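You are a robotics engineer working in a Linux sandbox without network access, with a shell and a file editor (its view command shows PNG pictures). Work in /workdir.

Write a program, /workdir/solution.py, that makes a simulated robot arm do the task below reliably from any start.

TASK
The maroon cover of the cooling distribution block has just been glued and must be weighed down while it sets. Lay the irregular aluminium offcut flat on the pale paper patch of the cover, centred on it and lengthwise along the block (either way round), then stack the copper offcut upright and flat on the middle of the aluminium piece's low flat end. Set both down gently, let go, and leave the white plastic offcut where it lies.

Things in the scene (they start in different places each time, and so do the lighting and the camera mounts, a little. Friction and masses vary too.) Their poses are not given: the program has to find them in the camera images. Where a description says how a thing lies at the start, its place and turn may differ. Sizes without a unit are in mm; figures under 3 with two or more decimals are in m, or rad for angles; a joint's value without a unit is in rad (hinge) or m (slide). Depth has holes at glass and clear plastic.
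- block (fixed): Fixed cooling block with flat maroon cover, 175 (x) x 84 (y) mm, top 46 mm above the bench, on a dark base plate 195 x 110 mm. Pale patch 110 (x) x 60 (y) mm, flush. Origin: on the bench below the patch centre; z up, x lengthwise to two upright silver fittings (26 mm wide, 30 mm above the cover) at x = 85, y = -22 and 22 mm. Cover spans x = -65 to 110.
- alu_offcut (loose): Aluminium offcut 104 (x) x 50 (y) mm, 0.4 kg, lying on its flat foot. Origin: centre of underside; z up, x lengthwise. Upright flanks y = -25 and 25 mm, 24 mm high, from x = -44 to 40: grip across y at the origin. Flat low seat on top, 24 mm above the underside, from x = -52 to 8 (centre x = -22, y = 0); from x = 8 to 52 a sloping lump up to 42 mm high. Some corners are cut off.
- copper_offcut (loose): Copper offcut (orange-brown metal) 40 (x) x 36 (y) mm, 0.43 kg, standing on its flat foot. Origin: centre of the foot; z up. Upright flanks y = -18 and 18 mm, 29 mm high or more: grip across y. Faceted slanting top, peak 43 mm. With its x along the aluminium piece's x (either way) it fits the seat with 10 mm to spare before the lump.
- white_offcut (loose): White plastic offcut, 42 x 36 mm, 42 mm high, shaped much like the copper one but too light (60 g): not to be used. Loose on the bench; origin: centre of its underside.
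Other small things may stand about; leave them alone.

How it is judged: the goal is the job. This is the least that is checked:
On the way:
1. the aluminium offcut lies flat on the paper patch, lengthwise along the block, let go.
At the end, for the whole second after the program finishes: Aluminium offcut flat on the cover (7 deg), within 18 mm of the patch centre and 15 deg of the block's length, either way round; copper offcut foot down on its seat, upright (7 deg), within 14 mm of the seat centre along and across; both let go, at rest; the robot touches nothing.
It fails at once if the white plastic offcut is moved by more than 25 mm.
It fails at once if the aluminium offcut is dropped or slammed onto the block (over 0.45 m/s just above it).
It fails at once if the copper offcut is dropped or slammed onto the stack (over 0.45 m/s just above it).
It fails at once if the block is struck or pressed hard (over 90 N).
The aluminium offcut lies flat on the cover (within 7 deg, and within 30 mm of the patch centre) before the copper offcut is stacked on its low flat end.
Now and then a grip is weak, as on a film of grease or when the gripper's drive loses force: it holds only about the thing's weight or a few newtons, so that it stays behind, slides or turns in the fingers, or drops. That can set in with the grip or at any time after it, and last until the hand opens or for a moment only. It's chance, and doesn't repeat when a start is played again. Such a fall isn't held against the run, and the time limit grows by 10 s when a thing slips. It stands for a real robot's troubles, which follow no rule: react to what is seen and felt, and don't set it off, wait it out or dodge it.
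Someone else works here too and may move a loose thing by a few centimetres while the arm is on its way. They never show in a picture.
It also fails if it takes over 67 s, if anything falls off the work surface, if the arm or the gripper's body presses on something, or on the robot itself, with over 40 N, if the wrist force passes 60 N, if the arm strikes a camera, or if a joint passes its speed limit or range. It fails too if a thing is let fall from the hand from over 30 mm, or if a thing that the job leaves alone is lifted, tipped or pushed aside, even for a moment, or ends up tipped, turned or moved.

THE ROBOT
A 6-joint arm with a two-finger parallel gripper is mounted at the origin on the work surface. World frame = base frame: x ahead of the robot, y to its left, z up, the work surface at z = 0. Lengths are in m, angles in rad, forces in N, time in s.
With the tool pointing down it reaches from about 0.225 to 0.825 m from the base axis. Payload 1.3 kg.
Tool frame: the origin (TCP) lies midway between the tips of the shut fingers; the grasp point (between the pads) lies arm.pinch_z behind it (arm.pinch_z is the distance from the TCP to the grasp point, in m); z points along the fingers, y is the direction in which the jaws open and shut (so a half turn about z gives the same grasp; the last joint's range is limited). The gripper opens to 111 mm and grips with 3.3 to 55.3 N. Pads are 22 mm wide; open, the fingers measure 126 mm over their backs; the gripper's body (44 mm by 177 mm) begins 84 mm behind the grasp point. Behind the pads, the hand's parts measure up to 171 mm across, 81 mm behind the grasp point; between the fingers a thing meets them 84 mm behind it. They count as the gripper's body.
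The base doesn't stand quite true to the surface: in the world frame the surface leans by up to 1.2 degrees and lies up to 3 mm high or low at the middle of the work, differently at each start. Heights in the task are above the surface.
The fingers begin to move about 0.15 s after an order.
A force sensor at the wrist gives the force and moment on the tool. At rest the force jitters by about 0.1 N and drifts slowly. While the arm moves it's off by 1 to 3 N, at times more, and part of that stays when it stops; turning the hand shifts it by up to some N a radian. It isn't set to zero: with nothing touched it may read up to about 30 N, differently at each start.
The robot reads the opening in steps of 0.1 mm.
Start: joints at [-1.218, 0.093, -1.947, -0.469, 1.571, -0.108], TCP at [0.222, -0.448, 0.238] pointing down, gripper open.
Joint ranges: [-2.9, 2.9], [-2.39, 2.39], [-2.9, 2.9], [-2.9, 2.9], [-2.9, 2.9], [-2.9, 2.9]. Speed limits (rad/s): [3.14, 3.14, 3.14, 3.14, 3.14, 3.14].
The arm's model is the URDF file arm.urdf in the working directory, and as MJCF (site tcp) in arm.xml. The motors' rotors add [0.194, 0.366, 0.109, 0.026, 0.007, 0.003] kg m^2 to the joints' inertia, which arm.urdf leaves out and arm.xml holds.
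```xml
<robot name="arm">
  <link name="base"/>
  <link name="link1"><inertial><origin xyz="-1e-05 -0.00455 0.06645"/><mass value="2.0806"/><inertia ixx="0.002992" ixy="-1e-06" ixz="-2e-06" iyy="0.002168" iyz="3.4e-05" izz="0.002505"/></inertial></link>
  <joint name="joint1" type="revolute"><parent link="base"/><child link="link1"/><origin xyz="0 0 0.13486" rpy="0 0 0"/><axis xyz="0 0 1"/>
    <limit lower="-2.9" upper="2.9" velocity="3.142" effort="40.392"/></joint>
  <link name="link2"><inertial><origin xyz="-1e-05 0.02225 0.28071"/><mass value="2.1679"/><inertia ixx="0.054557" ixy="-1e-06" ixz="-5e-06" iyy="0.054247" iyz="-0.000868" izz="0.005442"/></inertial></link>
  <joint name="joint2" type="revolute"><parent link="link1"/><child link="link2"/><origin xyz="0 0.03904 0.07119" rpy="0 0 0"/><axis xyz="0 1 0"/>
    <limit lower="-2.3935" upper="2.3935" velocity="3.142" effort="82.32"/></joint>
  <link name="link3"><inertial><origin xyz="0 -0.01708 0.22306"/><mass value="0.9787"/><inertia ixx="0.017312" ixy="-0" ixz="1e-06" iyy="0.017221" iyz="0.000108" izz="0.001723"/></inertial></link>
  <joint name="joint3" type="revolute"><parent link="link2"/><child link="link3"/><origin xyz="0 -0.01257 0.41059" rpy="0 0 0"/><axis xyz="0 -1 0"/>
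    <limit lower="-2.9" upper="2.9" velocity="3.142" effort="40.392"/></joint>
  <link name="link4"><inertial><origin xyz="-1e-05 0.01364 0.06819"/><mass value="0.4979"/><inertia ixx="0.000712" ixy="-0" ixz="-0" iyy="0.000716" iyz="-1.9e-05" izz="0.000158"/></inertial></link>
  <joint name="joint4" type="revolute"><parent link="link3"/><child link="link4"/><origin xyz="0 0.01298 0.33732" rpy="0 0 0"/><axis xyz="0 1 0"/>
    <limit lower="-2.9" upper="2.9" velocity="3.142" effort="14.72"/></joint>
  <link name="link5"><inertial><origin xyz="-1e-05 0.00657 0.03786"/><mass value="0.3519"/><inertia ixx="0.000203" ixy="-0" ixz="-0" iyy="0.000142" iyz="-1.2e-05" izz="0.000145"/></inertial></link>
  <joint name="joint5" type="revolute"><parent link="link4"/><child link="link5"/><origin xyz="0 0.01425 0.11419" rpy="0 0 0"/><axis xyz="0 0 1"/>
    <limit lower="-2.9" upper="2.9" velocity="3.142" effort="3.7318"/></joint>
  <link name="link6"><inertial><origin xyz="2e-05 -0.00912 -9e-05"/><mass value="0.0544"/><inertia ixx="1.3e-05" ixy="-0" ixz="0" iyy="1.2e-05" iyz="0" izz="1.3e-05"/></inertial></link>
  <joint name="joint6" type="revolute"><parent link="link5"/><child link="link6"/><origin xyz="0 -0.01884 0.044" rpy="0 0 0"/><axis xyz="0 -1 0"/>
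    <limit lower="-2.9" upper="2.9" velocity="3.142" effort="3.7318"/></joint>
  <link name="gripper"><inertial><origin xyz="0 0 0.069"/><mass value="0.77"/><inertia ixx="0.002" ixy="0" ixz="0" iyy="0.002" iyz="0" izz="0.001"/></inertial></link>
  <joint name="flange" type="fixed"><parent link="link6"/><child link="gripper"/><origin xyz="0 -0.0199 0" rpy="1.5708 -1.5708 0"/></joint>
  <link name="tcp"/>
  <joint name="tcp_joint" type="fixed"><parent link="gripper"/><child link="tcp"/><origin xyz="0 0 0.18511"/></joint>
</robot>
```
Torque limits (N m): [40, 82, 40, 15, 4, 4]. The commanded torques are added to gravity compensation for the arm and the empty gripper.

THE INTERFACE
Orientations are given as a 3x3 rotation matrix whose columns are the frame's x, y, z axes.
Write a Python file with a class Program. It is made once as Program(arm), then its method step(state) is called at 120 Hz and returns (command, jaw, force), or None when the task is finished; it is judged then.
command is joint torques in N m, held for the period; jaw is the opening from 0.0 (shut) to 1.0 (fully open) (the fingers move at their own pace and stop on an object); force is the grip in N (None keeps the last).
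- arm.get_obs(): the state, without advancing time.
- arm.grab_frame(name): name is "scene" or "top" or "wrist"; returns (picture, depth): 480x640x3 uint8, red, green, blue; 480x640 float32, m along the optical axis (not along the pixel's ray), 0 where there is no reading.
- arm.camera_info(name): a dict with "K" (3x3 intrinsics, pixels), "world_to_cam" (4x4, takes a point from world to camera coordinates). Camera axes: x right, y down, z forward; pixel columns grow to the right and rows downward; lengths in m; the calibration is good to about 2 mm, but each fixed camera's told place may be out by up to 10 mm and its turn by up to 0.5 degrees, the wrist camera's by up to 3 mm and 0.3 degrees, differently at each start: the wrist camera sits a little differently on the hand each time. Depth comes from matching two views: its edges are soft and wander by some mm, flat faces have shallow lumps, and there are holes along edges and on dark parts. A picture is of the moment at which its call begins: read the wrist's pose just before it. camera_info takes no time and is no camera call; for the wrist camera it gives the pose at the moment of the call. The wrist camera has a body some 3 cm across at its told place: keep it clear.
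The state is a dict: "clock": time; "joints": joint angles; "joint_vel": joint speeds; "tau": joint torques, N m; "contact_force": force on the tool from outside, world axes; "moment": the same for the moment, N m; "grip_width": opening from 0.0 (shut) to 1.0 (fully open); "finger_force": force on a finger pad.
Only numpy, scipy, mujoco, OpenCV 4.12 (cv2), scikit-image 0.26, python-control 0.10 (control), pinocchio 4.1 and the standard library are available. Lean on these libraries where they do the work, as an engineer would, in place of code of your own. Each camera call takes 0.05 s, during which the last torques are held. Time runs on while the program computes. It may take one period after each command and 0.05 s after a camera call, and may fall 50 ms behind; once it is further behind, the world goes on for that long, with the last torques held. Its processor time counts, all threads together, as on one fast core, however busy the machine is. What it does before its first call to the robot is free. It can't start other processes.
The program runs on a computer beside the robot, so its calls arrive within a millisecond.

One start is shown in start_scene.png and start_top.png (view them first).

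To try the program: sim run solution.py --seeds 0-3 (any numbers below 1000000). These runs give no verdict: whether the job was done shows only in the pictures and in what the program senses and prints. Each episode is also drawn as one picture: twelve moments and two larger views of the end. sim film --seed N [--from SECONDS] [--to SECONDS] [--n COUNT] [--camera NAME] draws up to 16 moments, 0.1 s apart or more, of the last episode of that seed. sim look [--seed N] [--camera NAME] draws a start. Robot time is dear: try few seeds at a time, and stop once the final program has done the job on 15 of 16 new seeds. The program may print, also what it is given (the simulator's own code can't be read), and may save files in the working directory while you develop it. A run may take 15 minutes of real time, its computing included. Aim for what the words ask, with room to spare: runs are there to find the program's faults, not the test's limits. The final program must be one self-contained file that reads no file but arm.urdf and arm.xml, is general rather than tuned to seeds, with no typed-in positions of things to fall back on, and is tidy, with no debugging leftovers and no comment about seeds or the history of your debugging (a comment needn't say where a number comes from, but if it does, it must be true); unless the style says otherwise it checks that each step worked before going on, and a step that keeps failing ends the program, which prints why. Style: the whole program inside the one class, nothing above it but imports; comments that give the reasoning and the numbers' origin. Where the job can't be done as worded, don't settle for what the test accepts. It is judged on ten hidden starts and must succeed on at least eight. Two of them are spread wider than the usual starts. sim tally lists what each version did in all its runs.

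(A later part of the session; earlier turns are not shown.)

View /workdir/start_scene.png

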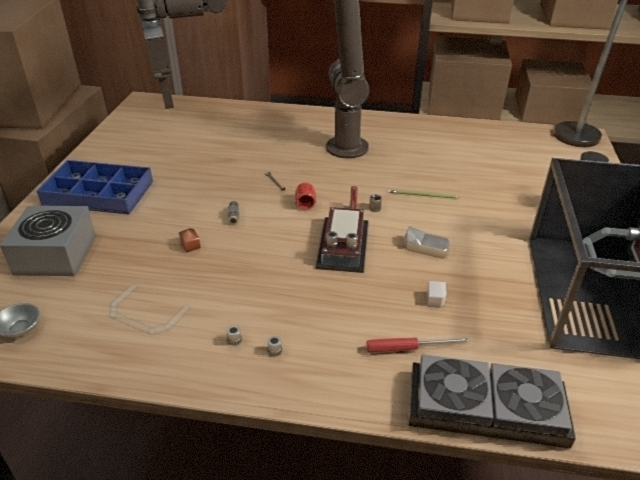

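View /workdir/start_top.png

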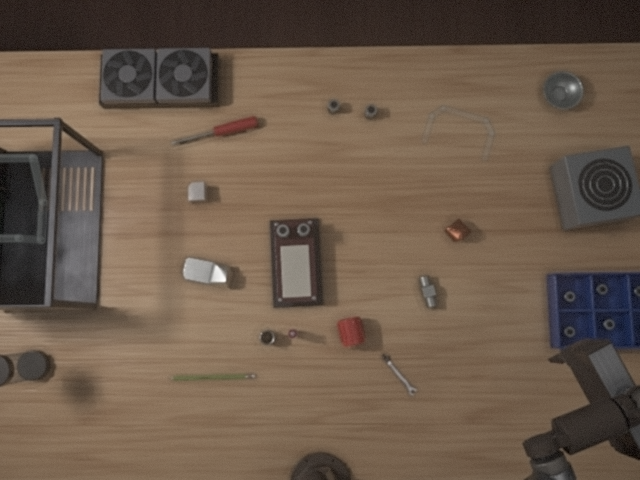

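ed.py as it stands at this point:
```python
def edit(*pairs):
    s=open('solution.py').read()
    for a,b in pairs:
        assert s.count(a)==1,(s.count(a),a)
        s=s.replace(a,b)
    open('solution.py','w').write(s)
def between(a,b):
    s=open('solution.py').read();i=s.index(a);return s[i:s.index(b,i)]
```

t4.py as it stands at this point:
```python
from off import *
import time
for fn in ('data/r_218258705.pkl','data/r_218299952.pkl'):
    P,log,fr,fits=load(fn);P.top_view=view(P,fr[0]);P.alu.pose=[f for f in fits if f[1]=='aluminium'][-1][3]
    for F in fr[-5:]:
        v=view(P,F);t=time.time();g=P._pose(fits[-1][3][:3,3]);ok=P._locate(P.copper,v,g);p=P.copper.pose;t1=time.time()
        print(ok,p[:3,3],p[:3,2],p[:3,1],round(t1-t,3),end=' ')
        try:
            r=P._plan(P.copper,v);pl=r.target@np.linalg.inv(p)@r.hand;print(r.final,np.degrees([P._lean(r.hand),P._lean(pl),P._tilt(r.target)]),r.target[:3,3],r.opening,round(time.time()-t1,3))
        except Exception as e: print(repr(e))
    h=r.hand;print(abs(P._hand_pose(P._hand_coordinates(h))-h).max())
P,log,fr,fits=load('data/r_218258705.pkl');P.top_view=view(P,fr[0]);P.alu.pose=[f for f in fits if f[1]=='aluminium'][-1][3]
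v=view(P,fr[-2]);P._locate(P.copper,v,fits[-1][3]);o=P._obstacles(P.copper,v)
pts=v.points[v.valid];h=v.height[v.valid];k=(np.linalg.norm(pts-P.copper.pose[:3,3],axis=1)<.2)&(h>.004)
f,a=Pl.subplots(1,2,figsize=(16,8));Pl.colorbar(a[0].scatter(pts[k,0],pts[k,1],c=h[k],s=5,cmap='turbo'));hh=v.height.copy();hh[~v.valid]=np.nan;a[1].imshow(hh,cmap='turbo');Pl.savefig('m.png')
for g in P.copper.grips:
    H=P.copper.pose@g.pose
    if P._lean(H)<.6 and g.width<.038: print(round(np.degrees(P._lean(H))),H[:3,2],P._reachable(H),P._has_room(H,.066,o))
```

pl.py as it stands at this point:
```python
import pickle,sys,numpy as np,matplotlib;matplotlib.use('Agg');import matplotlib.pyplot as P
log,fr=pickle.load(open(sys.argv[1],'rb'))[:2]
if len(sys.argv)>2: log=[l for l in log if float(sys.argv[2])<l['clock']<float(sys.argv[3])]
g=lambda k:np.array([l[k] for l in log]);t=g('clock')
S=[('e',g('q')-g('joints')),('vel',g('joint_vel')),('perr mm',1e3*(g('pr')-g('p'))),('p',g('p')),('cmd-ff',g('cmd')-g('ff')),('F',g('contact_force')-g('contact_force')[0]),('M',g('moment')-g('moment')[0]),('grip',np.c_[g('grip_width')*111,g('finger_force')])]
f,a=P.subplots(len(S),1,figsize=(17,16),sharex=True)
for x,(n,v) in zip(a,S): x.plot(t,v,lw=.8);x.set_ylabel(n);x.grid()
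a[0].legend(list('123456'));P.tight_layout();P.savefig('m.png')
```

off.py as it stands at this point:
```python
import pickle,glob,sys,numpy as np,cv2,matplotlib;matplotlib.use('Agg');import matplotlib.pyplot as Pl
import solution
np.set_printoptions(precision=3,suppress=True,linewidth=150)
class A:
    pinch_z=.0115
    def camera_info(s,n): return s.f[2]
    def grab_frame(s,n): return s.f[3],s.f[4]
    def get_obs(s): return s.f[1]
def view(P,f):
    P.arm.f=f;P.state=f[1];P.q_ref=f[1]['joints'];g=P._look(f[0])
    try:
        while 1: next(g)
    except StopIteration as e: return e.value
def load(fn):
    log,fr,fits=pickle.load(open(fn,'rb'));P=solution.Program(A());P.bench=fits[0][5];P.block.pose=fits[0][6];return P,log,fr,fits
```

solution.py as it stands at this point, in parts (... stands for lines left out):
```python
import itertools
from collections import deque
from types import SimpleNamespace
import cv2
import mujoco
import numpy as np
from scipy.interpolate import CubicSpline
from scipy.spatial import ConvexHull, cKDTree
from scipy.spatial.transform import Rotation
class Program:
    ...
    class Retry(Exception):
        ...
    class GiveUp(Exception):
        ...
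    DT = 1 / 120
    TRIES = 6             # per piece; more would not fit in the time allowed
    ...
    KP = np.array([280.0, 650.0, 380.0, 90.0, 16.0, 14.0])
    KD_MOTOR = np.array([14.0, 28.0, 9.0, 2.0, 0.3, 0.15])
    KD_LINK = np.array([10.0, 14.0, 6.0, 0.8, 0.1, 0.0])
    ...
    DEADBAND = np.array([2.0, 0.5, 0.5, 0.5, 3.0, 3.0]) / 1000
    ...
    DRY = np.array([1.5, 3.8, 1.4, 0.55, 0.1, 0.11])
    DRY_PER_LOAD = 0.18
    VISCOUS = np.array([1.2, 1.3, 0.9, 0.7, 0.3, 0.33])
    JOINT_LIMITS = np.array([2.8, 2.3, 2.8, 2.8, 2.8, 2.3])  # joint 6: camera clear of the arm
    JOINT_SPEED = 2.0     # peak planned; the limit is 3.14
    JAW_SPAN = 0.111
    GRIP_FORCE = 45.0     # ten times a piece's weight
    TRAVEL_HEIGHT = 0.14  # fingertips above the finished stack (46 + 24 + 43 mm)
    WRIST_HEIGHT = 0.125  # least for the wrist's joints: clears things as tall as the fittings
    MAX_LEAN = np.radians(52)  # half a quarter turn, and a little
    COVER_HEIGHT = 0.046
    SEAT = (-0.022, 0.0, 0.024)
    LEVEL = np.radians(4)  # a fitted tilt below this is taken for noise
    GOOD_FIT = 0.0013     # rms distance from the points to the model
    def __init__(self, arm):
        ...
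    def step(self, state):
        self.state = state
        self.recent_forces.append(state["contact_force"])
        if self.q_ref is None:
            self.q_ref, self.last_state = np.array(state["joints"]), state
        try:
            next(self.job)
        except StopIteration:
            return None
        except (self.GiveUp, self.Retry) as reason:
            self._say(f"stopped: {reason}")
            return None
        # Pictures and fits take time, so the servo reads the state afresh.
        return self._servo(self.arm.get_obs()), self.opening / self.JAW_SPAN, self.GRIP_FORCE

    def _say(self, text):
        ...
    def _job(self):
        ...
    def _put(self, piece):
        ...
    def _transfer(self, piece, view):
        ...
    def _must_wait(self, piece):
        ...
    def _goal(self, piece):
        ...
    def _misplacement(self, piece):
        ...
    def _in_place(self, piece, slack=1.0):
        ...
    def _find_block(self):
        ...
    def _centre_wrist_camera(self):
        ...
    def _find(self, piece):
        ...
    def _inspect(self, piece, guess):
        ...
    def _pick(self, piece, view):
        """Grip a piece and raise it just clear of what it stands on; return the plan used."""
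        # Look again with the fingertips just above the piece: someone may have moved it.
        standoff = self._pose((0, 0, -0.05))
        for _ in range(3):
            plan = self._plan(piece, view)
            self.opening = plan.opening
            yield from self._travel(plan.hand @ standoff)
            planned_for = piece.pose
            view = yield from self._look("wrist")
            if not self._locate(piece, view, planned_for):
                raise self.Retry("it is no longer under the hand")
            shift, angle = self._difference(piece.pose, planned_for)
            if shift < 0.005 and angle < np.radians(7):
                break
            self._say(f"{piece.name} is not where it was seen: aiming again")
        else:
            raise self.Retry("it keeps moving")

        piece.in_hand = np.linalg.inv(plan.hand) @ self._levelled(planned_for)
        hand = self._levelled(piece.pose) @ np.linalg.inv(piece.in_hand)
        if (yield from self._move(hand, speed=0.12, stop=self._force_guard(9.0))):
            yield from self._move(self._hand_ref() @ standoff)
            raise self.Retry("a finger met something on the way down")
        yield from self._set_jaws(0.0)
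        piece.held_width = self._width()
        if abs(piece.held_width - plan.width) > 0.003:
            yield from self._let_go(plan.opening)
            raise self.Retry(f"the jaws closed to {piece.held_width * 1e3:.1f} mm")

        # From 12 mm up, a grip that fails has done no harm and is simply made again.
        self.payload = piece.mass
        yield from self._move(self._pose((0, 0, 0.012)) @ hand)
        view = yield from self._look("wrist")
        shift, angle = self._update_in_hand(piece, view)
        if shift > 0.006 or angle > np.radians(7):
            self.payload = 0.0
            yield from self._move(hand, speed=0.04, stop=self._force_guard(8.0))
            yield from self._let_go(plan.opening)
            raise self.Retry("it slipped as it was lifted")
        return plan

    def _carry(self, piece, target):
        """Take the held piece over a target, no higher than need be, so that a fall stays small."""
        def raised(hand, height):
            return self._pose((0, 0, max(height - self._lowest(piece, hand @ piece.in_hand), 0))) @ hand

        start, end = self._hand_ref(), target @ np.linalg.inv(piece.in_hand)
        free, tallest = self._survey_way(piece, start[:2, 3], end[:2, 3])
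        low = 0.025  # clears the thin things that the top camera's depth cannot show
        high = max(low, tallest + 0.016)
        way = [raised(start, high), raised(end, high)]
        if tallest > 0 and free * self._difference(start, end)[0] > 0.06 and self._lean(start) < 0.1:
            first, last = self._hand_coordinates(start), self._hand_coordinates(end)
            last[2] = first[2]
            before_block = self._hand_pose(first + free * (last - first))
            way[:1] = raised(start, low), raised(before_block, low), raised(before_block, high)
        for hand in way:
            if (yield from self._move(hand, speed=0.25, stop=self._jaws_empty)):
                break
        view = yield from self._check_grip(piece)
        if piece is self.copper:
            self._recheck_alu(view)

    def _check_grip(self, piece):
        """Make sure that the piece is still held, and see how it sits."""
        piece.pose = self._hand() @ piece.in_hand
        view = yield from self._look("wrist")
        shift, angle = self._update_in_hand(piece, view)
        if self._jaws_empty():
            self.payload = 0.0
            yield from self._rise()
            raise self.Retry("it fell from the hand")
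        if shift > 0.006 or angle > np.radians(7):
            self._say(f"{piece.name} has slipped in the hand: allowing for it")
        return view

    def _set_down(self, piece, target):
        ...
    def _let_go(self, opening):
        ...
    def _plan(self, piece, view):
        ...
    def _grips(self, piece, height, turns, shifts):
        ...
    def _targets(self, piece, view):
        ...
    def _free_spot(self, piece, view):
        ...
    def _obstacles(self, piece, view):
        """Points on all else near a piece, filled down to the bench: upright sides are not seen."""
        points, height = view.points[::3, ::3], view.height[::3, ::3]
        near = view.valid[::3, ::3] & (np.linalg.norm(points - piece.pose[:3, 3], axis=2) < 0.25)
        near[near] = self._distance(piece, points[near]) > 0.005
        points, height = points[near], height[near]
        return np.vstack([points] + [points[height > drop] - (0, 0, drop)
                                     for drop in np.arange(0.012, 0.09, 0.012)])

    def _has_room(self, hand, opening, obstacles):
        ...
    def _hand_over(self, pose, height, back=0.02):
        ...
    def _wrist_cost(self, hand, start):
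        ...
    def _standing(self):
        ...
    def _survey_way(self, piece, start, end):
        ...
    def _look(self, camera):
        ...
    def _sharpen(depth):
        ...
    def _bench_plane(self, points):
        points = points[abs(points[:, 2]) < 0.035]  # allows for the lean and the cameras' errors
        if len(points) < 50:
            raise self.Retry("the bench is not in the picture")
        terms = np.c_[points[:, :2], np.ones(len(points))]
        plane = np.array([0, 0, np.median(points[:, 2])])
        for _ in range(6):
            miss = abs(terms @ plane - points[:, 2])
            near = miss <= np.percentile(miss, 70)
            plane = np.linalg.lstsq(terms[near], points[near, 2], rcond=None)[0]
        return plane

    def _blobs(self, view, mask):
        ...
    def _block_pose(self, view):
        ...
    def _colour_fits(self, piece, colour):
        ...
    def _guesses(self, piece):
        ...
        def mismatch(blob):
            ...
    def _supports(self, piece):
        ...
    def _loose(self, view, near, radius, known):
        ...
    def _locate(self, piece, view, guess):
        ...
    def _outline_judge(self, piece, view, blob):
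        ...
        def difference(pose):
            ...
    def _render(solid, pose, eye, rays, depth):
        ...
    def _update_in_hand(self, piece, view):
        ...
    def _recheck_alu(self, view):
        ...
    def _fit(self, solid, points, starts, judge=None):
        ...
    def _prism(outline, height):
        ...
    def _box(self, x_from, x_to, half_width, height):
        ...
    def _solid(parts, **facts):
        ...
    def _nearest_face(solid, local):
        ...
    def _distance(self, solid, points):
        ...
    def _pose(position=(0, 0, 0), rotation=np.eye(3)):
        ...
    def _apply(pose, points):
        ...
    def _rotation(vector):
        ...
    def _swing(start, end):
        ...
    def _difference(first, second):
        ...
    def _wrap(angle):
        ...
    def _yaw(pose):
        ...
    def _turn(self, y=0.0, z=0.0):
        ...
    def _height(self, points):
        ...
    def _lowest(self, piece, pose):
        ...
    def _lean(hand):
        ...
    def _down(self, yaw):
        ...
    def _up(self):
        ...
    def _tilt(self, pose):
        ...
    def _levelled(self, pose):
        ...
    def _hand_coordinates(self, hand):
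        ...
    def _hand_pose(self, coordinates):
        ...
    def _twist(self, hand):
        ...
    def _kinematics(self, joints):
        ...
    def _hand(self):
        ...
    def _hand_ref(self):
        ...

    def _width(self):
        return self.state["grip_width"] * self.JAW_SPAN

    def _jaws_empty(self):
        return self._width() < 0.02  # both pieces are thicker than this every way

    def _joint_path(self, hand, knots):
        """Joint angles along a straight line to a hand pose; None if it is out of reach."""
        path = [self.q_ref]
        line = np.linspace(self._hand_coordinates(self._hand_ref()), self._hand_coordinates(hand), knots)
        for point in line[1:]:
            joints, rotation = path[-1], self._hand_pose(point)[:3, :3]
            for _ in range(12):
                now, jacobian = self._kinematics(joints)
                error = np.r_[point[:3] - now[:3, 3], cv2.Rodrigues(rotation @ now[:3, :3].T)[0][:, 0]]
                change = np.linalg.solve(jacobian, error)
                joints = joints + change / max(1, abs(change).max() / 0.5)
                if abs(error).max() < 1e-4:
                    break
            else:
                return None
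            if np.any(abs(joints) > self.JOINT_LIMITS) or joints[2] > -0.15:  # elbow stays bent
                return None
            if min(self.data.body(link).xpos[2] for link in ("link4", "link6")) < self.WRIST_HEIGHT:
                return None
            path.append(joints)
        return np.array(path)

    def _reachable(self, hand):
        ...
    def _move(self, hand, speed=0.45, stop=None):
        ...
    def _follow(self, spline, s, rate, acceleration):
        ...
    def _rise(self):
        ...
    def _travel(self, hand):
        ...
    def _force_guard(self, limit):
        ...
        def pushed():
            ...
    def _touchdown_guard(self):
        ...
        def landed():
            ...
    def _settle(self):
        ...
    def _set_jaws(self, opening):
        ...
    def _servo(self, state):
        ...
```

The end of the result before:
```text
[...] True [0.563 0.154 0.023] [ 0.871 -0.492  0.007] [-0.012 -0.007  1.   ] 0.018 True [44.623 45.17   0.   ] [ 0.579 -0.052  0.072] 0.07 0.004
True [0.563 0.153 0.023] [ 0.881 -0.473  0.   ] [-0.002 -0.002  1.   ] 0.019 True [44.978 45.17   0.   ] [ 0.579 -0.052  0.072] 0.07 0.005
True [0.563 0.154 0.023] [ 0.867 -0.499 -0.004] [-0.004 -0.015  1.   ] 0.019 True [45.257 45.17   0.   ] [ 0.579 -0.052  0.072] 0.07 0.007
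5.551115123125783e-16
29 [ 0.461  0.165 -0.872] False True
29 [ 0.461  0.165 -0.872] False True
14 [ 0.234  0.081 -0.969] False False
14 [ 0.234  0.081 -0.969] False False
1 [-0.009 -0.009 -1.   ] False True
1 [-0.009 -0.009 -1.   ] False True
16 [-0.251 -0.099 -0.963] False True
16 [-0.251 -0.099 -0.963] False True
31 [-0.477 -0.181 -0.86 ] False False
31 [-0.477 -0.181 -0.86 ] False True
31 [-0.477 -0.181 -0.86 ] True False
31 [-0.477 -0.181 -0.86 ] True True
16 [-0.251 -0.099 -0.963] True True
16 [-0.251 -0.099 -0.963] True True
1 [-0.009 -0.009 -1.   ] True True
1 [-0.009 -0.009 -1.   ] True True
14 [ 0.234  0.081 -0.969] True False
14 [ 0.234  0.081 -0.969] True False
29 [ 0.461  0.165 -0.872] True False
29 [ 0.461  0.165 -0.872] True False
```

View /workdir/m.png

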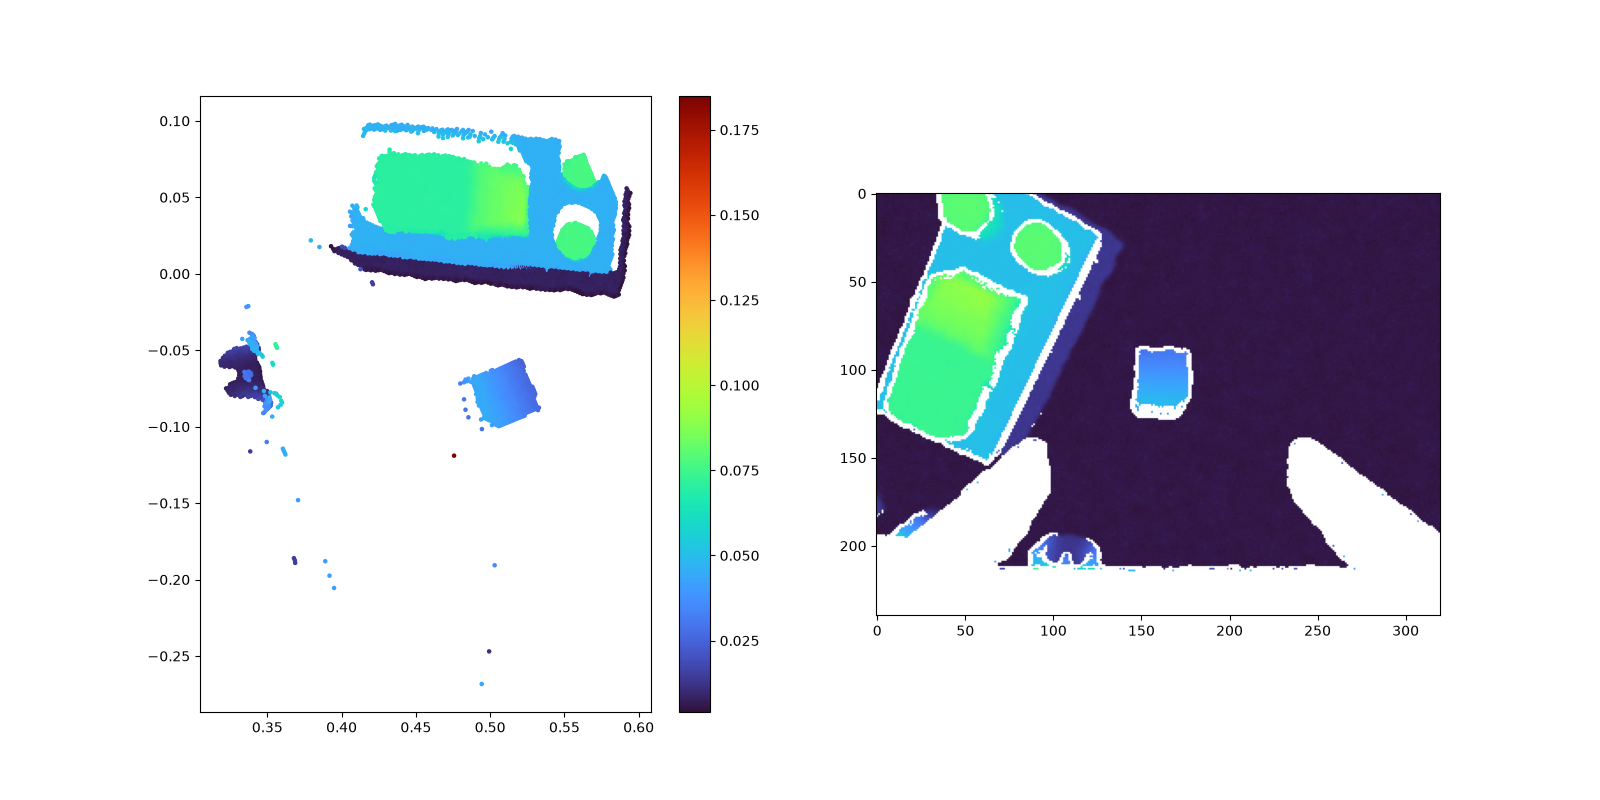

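```bash
cd /workdir; cat > e7.py <<'E'
from ed import *
edit(
("""        points, height = view.points[::3, ::3], view.height[::3, ::3]
        near = view.valid[::3, ::3] & (""","""        around = cv2.medianBlur((view.height * view.valid).astype(np.float32), 5)
        solid = view.valid & (view.height < around + 0.008)  # not a lone point in the air
        points, height = view.points[::3, ::3], view.height[::3, ::3]
        near = solid[::3, ::3] & ("""))
E
python3 e7.py; OMP_NUM_THREADS=1 python3 t4.py | head -5
mk(){ (cat solution.py tail.py inj.py; echo "DROP=($2)") > inj_$1.py; }
mk a 0,.10; mk b 0,.07; 
sim run inj_a.py --seeds 6; sim run inj_b.py --seeds 7
```

```text
True [ 0.512 -0.078  0.038] [-0.481 -0.177 -0.859] [ 0.353 -0.935 -0.006] 0.018 False [29.162 29.95  90.   ] [ 0.507 -0.113  0.023] 0.066 0.016
True [ 0.511 -0.078  0.038] [-0.473 -0.185 -0.861] [ 0.354 -0.935  0.006] 0.016 False [29.483 29.95  90.   ] [ 0.507 -0.113  0.023] 0.066 0.016
True [ 0.511 -0.079  0.039] [-0.477 -0.173 -0.862] [ 0.379 -0.925 -0.025] 0.016 False [29.553 29.95  90.   ] [ 0.507 -0.113  0.023] 0.066 0.016
True [ 0.511 -0.079  0.039] [-0.477 -0.181 -0.86 ] [ 0.346 -0.938  0.006] 0.016 False [29.345 29.95  90.   ] [ 0.507 -0.113  0.023] 0.066 0.016
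True [ 0.511 -0.078  0.039] [-0.475 -0.181 -0.861] [ 0.368 -0.93  -0.007] 0.016 False [29.429 29.95  90.   ] [ 0.507 -0.113  0.023] 0.066 0.016
seed 6: ran (54.23 s, 0.35 s of it while the program computed)
  peaks (forces smoothed over 0.04 s; joint_speed as a share of its limit): {'wrist_N': 4.67, 'joint_speed': 0.64}
  printed:
      4.1 s     _locate alu n=2644 h=4 xy=[ 545.8 -305.2] z=0.2 yaw=-78.1 tilt=0.2 rms=0.52
      4.1 s        plan final=True lean 1/1 twist -0.8/-0.2 w=0.05 open=0.080 tgt=[0.475 0.05  0.05 ] tilt 0
      5.2 s     _locate alu n=5250 h=4 xy=[ 545.4 -305.1] z=0.8 yaw=-77.9 tilt=0.1 rms=0.48
      6.9 s     _update_ alu n=6430 h=10 xy=[ 544.9 -304.4] z=0.9 yaw=-77.5 tilt=0.2 rms=0.38
      6.9 s        slip 15.3 mm 0.0 w=49.3 ff=14.0
      8.6 s  aluminium: it slipped as it was lifted
     10.1 s     _locate alu n=2693 h=4 xy=[ 545.5 -304.5] z=0.3 yaw=-77.5 tilt=0.1 rms=0.50
     10.1 s        plan final=True lean 1/1 twist -0.8/-0.2 w=0.05 open=0.080 tgt=[0.475 0.05  0.05 ] tilt 0
     11.3 s     _locate alu n=5295 h=4 xy=[ 545.4 -304.3] z=0.8 yaw=-78.6 tilt=0.2 rms=0.48
     13.0 s     _update_ alu n=7189 h=10 xy=[ 543.7 -302.5] z=10.7 yaw=-77.6 tilt=0.6 rms=0.40
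     13.0 s        slip 1.6 mm 0.0 w=49.7 ff=44.9
     16.9 s     _update_ alu n=7291 h=10 xy=[474.6  49.6] z=91.1 yaw=-5.0 tilt=0.6 rms=0.43
     16.9 s        slip 0.2 mm 0.0 w=49.7 ff=44.9
     20.7 s     _locate alu n=3940 h=4 xy=[474.9  50.9] z=46.5 yaw=-5.4 tilt=0.4 rms=0.50
     20.7 s  aluminium in place: 0.4 mm off centre, turned 0.2 deg, tilted 0.4 deg
     22.3 s     _locate cop n=833 h=4 xy=[ 689.4 -170.5] z=0.3 yaw=55.8 tilt=1.3 rms=0.50
     22.3 s        plan final=True lean 1/1 twist 1.2/-0.2 w=0.036 open=0.066 tgt=[0.453 0.053 0.075] tilt 0
     23.8 s     _locate cop n=1743 h=4 xy=[ 689.6 -170.5] z=0.9 yaw=55.1 tilt=0.8 rms=0.39
     25.6 s     _update_ cop n=2487 h=10 xy=[ 687.6 -169.6] z=10.8 yaw=56.3 tilt=1.3 rms=0.34
     25.6 s        slip 2.7 mm 0.0 w=35.8 ff=45.0
     28.3 s  INJECT drop
     29.3 s        slip inf mm inf w=0.4 ff=0.0
     29.6 s  copper: it fell from the hand
     30.5 s     _locate cop n=1004 h=4 xy=[ 396.4 -120.5] z=6.9 yaw=-175.2 tilt=36.4 rms=2.27
     30.5 s     _locate cop n=1004 h=25 xy=[ 400.  -140.8] z=35.5 yaw=-97.3 tilt=149.1 rms=0.69
     30.5 s     _recheck alu n=4147 h=1 xy=[475.3  51.8] z=46.5 yaw=-4.9 tilt=0.2 rms=0.47
     31.8 s     _locate cop n=838 h=4 xy=[ 400.8 -126.7] z=2.6 yaw=-96.2 tilt=16.2 rms=2.22
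     31.8 s     _locate cop n=838 h=25 xy=[ 399.7 -139.3] z=35.5 yaw=-95.2 tilt=150.2 rms=0.39
     31.8 s        plan final=False lean 30/30 twist -1.3/-1.7 w=0.036 open=0.066 tgt=[ 0.409 -0.163  0.024] tilt 90
     33.2 s     _locate cop n=2094 h=4 xy=[ 397.  -119.2] z=6.3 yaw=-173.8 tilt=34.4 rms=2.50
     33.2 s     _locate cop n=2094 h=25 xy=[ 399.9 -138.7] z=35.3 yaw=-95.4 tilt=149.5 rms=0.43
     34.9 s     _update_ cop n=2918 h=10 xy=[ 400.9 -138. ] z=47.0 yaw=-95.9 tilt=149.8 rms=0.34
     34.9 s        slip 1.1 mm 0.0 w=35.8 ff=45.0
     36.5 s     _update_ cop n=2900 h=10 xy=[ 409.9 -162.7] z=73.3 yaw=-177.3 tilt=90.2 rms=0.48
     36.5 s        slip 0.1 mm 0.0 w=35.8 ff=45.0
     41.1 s     _locate cop n=812 h=4 xy=[ 422.1 -140.7] z=5.1 yaw=63.0 tilt=17.6 rms=1.53
     41.1 s     _locate cop n=812 h=25 xy=[ 408.4 -160.8] z=20.3 yaw=158.8 tilt=89.9 rms=0.52
     41.1 s        plan final=True lean 45/46 twist -1.7/-0.2 w=0.036 open=0.066 tgt=[0.454 0.054 0.075] tilt 0
     43.8 s     _locate cop n=1722 h=4 xy=[ 424.8 -139.1] z=4.4 yaw=59.2 tilt=17.1 rms=1.42
     43.8 s     _locate cop n=1722 h=25 xy=[ 409.9 -160.7] z=19.7 yaw=158.3 tilt=89.9 rms=0.46
     45.5 s     _update_ cop n=2470 h=10 xy=[ 409.5 -160.6] z=31.0 yaw=159.3 tilt=89.9 rms=0.38
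     45.5 s        slip 1.1 mm 0.0 w=35.8 ff=44.9
     48.5 s     _update_ cop n=2400 h=10 xy=[454.   52.6] z=104.6 yaw=175.0 tilt=0.9 rms=0.51
     48.5 s        slip 0.2 mm 0.0 w=35.8 ff=44.9
     48.5 s     _recheck alu n=7454 h=1 xy=[477.2  50.9] z=46.7 yaw=-4.5 tilt=0.2 rms=0.45
     52.6 s     _locate cop n=1461 h=4 xy=[453.4  52.6] z=70.5 yaw=174.6 tilt=0.8 rms=0.49
     52.6 s     _recheck alu n=2151 h=1 xy=[475.2  52.1] z=46.8 yaw=-5.5 tilt=0.7 rms=0.61
     52.6 s  copper in place: 1.7 mm off centre, turned 0.1 deg, tilted 0.8 deg
     52.6 s  done: both offcuts are in place
    /workdir/data/r_219024072.pkl
seed 6 drawn, picture: /workdir/pics/film_12_6.png
1 run
seed 7: ran (35.84 s, 0.23 s of it while the program computed)
  peaks (forces smoothed over 0.04 s; joint_speed as a share of its limit): {'wrist_N': 4.55, 'joint_speed': 0.64}
  printed:
      4.4 s     _locate alu n=2717 h=4 xy=[439.  352.5] z=0.4 yaw=78.6 tilt=0.5 rms=0.59
      4.4 s        plan final=True lean 1/1 twist 0.7/-0.1 w=0.05 open=0.080 tgt=[ 0.6   -0.059  0.048] tilt 0
      5.5 s     _locate alu n=5220 h=4 xy=[439.2 352.8] z=0.4 yaw=79.1 tilt=0.4 rms=0.44
      7.2 s     _update_ alu n=7053 h=10 xy=[437.5 352.1] z=10.7 yaw=79.1 tilt=0.5 rms=0.41
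      7.2 s        slip 0.9 mm 0.0 w=49.7 ff=45.0
     11.9 s     _update_ alu n=7085 h=10 xy=[600.1 -58.3] z=68.7 yaw=-11.5 tilt=0.6 rms=0.43
     11.9 s        slip 0.1 mm 0.0 w=49.7 ff=45.0
     15.3 s     _locate alu n=3734 h=4 xy=[600.8 -56.4] z=46.0 yaw=-13.3 tilt=0.1 rms=0.51
     15.3 s  aluminium in place: 2.8 mm off centre, turned 1.0 deg, tilted 0.1 deg
     17.0 s     _locate cop n=863 h=4 xy=[620.5 336.6] z=0.7 yaw=120.5 tilt=1.6 rms=0.54
     17.0 s        plan final=True lean 1/1 twist -1.5/-0.1 w=0.036 open=0.066 tgt=[ 0.579 -0.052  0.072] tilt 0
     19.2 s     _locate cop n=1528 h=4 xy=[620.8 337.5] z=0.8 yaw=121.8 tilt=1.1 rms=0.43
     21.0 s     _update_ cop n=2338 h=10 xy=[620.7 337.3] z=11.2 yaw=121.0 tilt=1.1 rms=0.40
     21.0 s        slip 1.0 mm 0.0 w=35.8 ff=45.0
     24.4 s  INJECT drop
     25.5 s     _update_ cop n=539 h=10 xy=[570.8 -76.1] z=92.6 yaw=179.4 tilt=100.0 rms=1.01
     25.5 s        slip 39.8 mm 17.2 w=0.4 ff=0.0
     25.8 s  copper: it fell from the hand
     26.8 s     _locate cop n=1359 h=4 xy=[569.8 -69.6] z=69.7 yaw=-178.5 tilt=1.0 rms=0.50
     26.8 s     _recheck alu n=3017 h=1 xy=[600.  -56.6] z=45.9 yaw=-10.9 tilt=0.6 rms=0.52
     26.8 s        plan final=True lean 1/1 twist 0.1/-0.1 w=0.036 open=0.066 tgt=[ 0.579 -0.053  0.072] tilt 0
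     27.6 s     _locate cop n=1541 h=4 xy=[569.3 -69.9] z=69.9 yaw=-176.8 tilt=1.8 rms=0.43
     29.4 s     _update_ cop n=2386 h=10 xy=[570.1 -69.9] z=81.2 yaw=-178.6 tilt=0.8 rms=0.40
     29.4 s        slip 0.5 mm 0.0 w=35.8 ff=45.0
     30.7 s     _update_ cop n=2373 h=10 xy=[578.7 -51.8] z=104.2 yaw=168.0 tilt=1.5 rms=0.46
     30.7 s        slip 0.1 mm 0.0 w=35.8 ff=45.0
     30.7 s     _recheck alu n=3281 h=1 xy=[600.5 -56.7] z=46.0 yaw=-11.0 tilt=0.2 rms=0.54
     34.3 s     _locate cop n=1365 h=4 xy=[578.5 -50.9] z=69.8 yaw=168.8 tilt=0.6 rms=0.44
     34.3 s     _recheck alu n=2177 h=1 xy=[600.3 -56.2] z=46.1 yaw=-12.0 tilt=0.7 rms=0.65
     34.3 s  copper in place: 1.0 mm off centre, turned 0.8 deg, tilted 0.6 deg
     34.3 s  done: both offcuts are in place
    /workdir/data/r_219063332.pkl
seed 7 drawn, picture: /workdir/pics/film_13_7.png
1 run
```

View /workdir/pics/film_12_6.png

```bash
cd /workdir; python3 pl.py data/r_219024072.pkl 5.5 9
```

View /workdir/m.png

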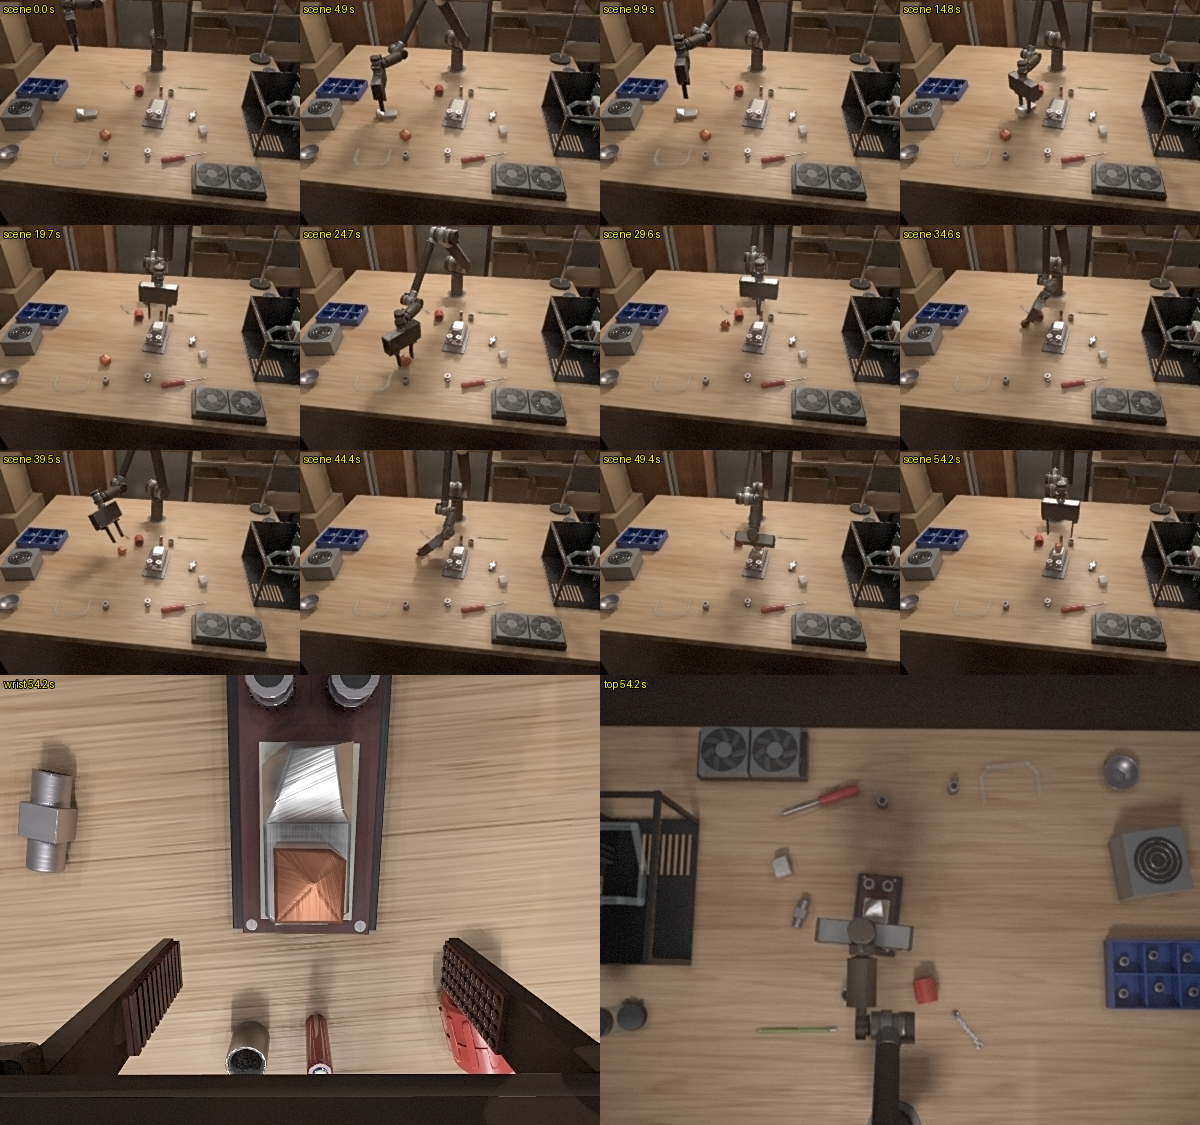

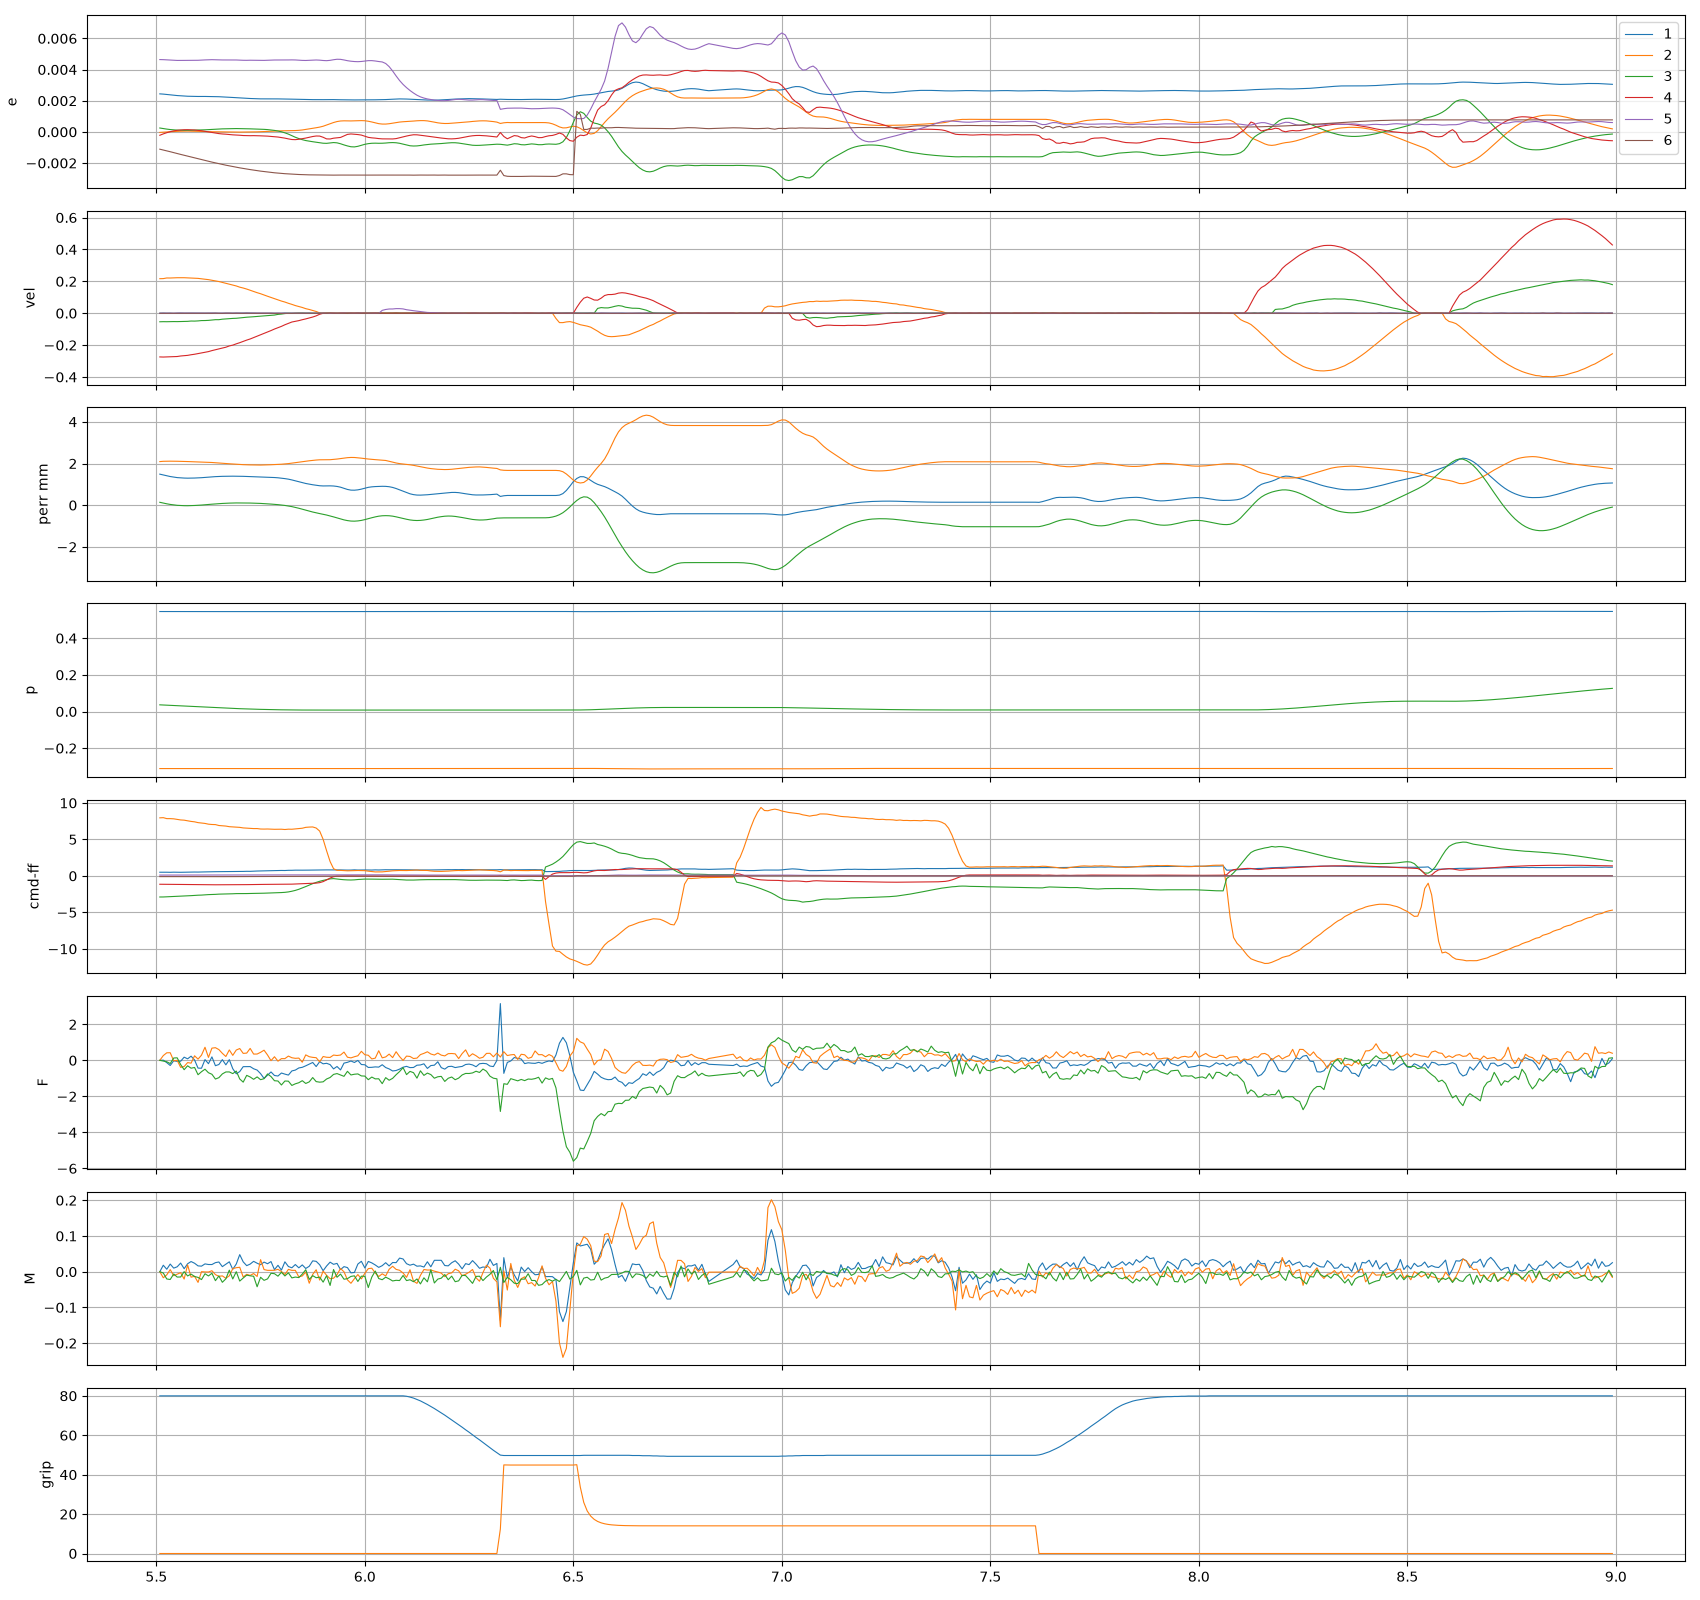

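```bash
cd /workdir; cat > e8.py <<'E'
from ed import *
edit(
(between("        if shift > 0.006 or angle > np.radians(7):\n            self.payload","        return plan"),'''        if shift > 0.006 or angle > np.radians(7) or self._grip_weak():
            yield from self._put_back(piece)
            raise self.Retry("it slipped as it was lifted")
'''),
("""        piece.held_width = self._width()
""","""        piece.held_width, piece.pick_opening = self._width(), plan.opening
        piece.pick_height = self._height(hand[:3, 3])
"""),
("""        for hand in way:
            if (yield from self._move(hand, speed=0.25, stop=self._jaws_empty)):
                break
""","""        for hand in way[:-1]:
            if (yield from self._move(hand, speed=0.25, stop=self._grip_weak)):
                yield from self._put_back(piece)
                raise self.Retry("the grip gave way while it was carried")
        # On the last leg there is nowhere better to put it than the target.
        yield from self._move(way[-1], speed=0.25, stop=self._jaws_empty)
"""),
("""    def _check_grip(""",'''    def _put_back(self, piece):
        """Lower a badly held piece, straight down, to the level it was taken from."""
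        pushed = self._force_guard(8.0)
        self.payload = 0.0
        if not self._jaws_empty():
            hand = self._hand_ref()
            hand[2, 3] -= self._height(hand[:3, 3]) - piece.pick_height
            yield from self._move(hand, speed=0.15, stop=lambda: pushed() or self._jaws_empty())
        piece.pose = self._hand() @ piece.in_hand
        if not self._jaws_empty():
            yield from self._let_go(piece.pick_opening)

    def _check_grip('''),
("""    def _joint_path(""",'''    def _grip_weak(self):
        return self.state["finger_force"] < 0.7 * self.GRIP_FORCE or self._jaws_empty()

    def _joint_path('''),
("""            raise self.Retry("the bench is not in the picture")
""","""            raise self.GiveUp("the bench is not in the picture")
"""),
("except (self.GiveUp, self.Retry) as","except self.GiveUp as"),
)
E
python3 e8.py; cat solution.py tail.py > dbg.py; sim run dbg.py --seeds 10-15 | grep -v -E "_locate.*h=4 |_update_|_recheck.*h=1 |plan final=True lean [01]/[01] .*open=0.0(80|66)|slip [012]\."
cat > t5.py <<'E'
from off import *
for fn in sorted(glob.glob('data/r_*')):
    P,log,fr,fits=load(fn);v=P.top_view=view(P,fr[0]);b=P.bench;P.bench=None;rough=P._block_pose(v);P.bench=b;P.top_error=P.block.pose[:3,3]-rough[:3,3]
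    s=P._standing();c=s[(s[:,1]>.3)&(s[:,2]>.1)&(s[:,0]>.3)];print(fn[5:],'err',P.top_error*1e3,'case y %.3f h %.3f'%(np.percentile(c[:,1],1),c[:,2].max()))
    for pc in (P.alu,P.copper):
        L=sorted((np.linalg.norm((*(x.size-pc.size),x.height-.038))+.03*(not P._colour_fits(pc,x.colour)),tuple(x.colour),tuple(x.pose[:2,3])) for x in P._blobs(v,v.height>.015))
        f=[f for f in fits if f[1]==pc.name][0];F=[x for x in fr if x[1]['clock']<f[0]][-1];w=view(P,F)
        B=min(P._blobs(w,w.height>.01),key=lambda x:np.linalg.norm(x.pose[:2,3]-f[3][:2,3]))
        ft=lambda c:np.array([(c[0]-c[1])/c[0]] if pc is P.alu else [(c[0]-c[2])/c[0],(c[1]-c[2])/(c[0]-c[2])])
        print('   ',pc.name[:3],'scores %.0f %.0f'%(L[0][0]*1e3,L[1][0]*1e3),'d %.0f'%(1e3*np.linalg.norm(L[0][2]+P.top_error[:2]-f[3][:2,3])),ft(L[0][1]),ft(B.colour),'area %.2f len %.2f'%(B.area/np.prod(pc.size),B.size[0]/pc.size[0]))
E
python3 t5.py
```

```text
seed 10: ran (24.63 s, 0.13 s of it while the program computed)
  peaks (forces smoothed over 0.04 s; joint_speed as a share of its limit): {'wrist_N': 4.12, 'joint_speed': 0.42}
  printed:
     12.6 s  aluminium in place: 3.6 mm off centre, turned 0.2 deg, tilted 0.2 deg
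     23.2 s  copper in place: 2.8 mm off centre, turned 1.0 deg, tilted 1.2 deg
     23.2 s  done: both offcuts are in place
    /workdir/data/r_219223769.pkl
seed 11: ran (27.41 s, 0.11 s of it while the program computed)
  peaks (forces smoothed over 0.04 s; joint_speed as a share of its limit): {'wrist_N': 4.76, 'joint_speed': 0.61}
  printed:
     13.2 s  aluminium in place: 0.8 mm off centre, turned 0.1 deg, tilted 0.2 deg
     26.0 s  copper in place: 1.2 mm off centre, turned 1.2 deg, tilted 1.9 deg
     26.0 s  done: both offcuts are in place
    /workdir/data/r_219229019.pkl
seed 12: ran (24.87 s, 0.09 s of it while the program computed)
  peaks (forces smoothed over 0.04 s; joint_speed as a share of its limit): {'wrist_N': 5.26, 'joint_speed': 0.45}
  printed:
     12.0 s  aluminium in place: 0.7 mm off centre, turned 1.2 deg, tilted 0.3 deg
     23.5 s  copper in place: 0.9 mm off centre, turned 0.0 deg, tilted 2.2 deg
     23.5 s  done: both offcuts are in place
    /workdir/data/r_219225616.pkl
seed 13: ran (29.53 s, 0.12 s of it while the program computed)
  peaks (forces smoothed over 0.04 s; joint_speed as a share of its limit): {'wrist_N': 4.62, 'joint_speed': 0.64}; upsets: ['alu_offcut was moved 32 mm at 1.0 s']
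  printed:
     14.8 s  aluminium in place: 1.3 mm off centre, turned 0.6 deg, tilted 0.2 deg
     28.1 s  copper in place: 1.3 mm off centre, turned 0.4 deg, tilted 2.0 deg
     28.1 s  done: both offcuts are in place
    /workdir/data/r_219228104.pkl
seed 14: ran (27.22 s, 0.12 s of it while the program computed)
  peaks (forces smoothed over 0.04 s; joint_speed as a share of its limit): {'wrist_N': 5.69, 'joint_speed': 0.41}
  printed:
     15.2 s  aluminium in place: 1.1 mm off centre, turned 0.5 deg, tilted 0.3 deg
     25.8 s  copper in place: 1.2 mm off centre, turned 1.3 deg, tilted 1.4 deg
     25.8 s  done: both offcuts are in place
    /workdir/data/r_219252245.pkl
seed 15: ran (26.79 s, 0.12 s of it while the program computed)
  peaks (forces smoothed over 0.04 s; joint_speed as a share of its limit): {'wrist_N': 4.99, 'joint_speed': 0.44}
  printed:
     13.3 s  aluminium in place: 0.9 mm off centre, turned 0.2 deg, tilted 0.2 deg
     25.4 s  copper in place: 2.3 mm off centre, turned 1.1 deg, tilted 1.0 deg
     25.4 s  done: both offcuts are in place
    /workdir/data/r_219255936.pkl
seed 10 drawn, picture: /workdir/pics/film_19_10.png
seed 11 drawn, picture: /workdir/pics/film_19_11.png
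seed 12 drawn, picture: /workdir/pics/film_19_12.png
seed 13 drawn, picture: /workdir/pics/film_19_13.png
seed 14 drawn, picture: /workdir/pics/film_19_14.png
seed 15 drawn, picture: /workdir/pics/film_19_15.png
6 run
r_217035265.pkl err [  6.17  -10.112  -6.803] case y 0.491 h 0.218
    alu scores 7 42 d 7 [0.008] [0.] area 0.88 len 0.99
    cop scores 7 32 d 1 [0.495 0.311] [0.467 0.316] area 0.97 len 1.04
r_217663972.pkl err [-0.763  7.181 -7.305] case y 0.485 h 0.218
    alu scores 5 19 d 23 [0.046] [0.016] area 0.91 len 0.98
    cop scores 3 34 d 3 [0.495 0.288] [0.516 0.265] area 0.94 len 1.00
r_217665694.pkl err [ -9.724   0.822 -12.351] case y 0.488 h 0.220
    alu scores 3 28 d 19 [0.028] [0.022] area 0.89 len 0.97
    cop scores 9 43 d 7 [0.495 0.307] [0.483 0.286] area 0.93 len 1.00
r_217666253.pkl err [ 4.341 -4.171  1.121] case y 0.489 h 0.219
    alu scores 7 33 d 2 [0.052] [0.043] area 0.91 len 1.00
    cop scores 11 28 d 6 [0.47  0.385] [0.468 0.305] area 0.98 len 1.03
r_217668491.pkl err [1.429 0.449 6.02 ] case y 0.487 h 0.223
    alu scores 8 34 d 4 [0.009] [-0.007] area 0.85 len 0.97
    cop scores 4 24 d 4 [0.513 0.325] [0.51  0.327] area 0.92 len 0.98
r_218258705.pkl err [1.098 1.98  3.31 ] case y 0.491 h 0.225
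    alu scores 7 42 d 6 [0.05] [0.] area 0.88 len 1.00
    cop scores 11 28 d 4 [0.471 0.35 ] [0.487 0.316] area 1.00 len 1.06
r_218299952.pkl err [-3.839  1.374  3.208] case y 0.489 h 0.222
    alu scores 5 32 d 5 [0.008] [0.014] area 0.88 len 1.00
    cop scores 16 34 d 7 [0.519 0.333] [0.495 0.288] area 0.94 len 0.97
r_218341121.pkl err [  0.646   6.808 -11.359] case y 0.489 h 0.222
    alu scores 6 25 d 15 [0.008] [-0.007] area 0.90 len 0.99
    cop scores 6 47 d 6 [0.503 0.289] [0.51  0.275] area 0.94 len 1.03
r_219024072.pkl err [1.098 1.98  3.31 ] case y 0.491 h 0.225
    alu scores 7 42 d 6 [0.05] [0.] area 0.88 len 1.00
    cop scores 11 28 d 4 [0.471 0.35 ] [0.492 0.31 ] area 0.96 len 1.04
r_219063332.pkl err [-3.839  1.374  3.208] case y 0.489 h 0.222
    alu scores 5 32 d 5 [0.008] [0.014] area 0.88 len 1.00
    cop scores 16 34 d 7 [0.519 0.333] [0.495 0.302] area 0.94 len 0.98
r_219223769.pkl err [-2.965 -2.489  0.427] case y 0.488 h 0.220
    alu scores 5 30 d 6 [0.024] [-0.006] area 0.89 len 0.98
    cop scores 16 43 d 5 [0.45  0.352] [0.468 0.292] area 0.93 len 1.00
r_219225616.pkl err [ 1.787 -7.288  9.847] case y 0.488 h 0.224
    alu scores 8 28 d 5 [0.019] [0.014] area 0.87 len 1.00
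    cop scores 11 32 d 6 [0.5   0.291] [0.496 0.254] area 0.87 len 1.04
r_219228104.pkl err [-12.674  -9.086  -7.458] case y 0.489 h 0.221
    alu scores 2 41 d 34 [0.032] [-0.006] area 0.92 len 0.98
    cop scores 15 26 d 8 [0.473 0.283] [0.502 0.272] area 0.92 len 1.00
r_219229019.pkl err [ 7.943  0.521 -3.633] case y 0.493 h 0.222
    alu scores 3 43 d 5 [0.067] [0.015] area 0.90 len 0.96
    cop scores 8 39 d 8 [0.5   0.283] [0.505 0.245] area 0.89 len 1.00
r_219252245.pkl err [ 0.378 -8.664 -0.1  ] case y 0.492 h 0.222
    alu scores 8 29 d 6 [0.013] [-0.007] area 0.88 len 1.00
    cop scores 8 45 d 4 [0.48  0.277] [0.462 0.292] area 0.86 len 0.96
r_219255936.pkl err [-2.441 -4.087  7.404] case y 0.488 h 0.225
    alu scores 6 35 d 2 [0.049] [0.032] area 0.91 len 0.97
    cop scores 8 39 d 4 [0.45 0.34] [0.474 0.304] area 0.94 len 1.06
```

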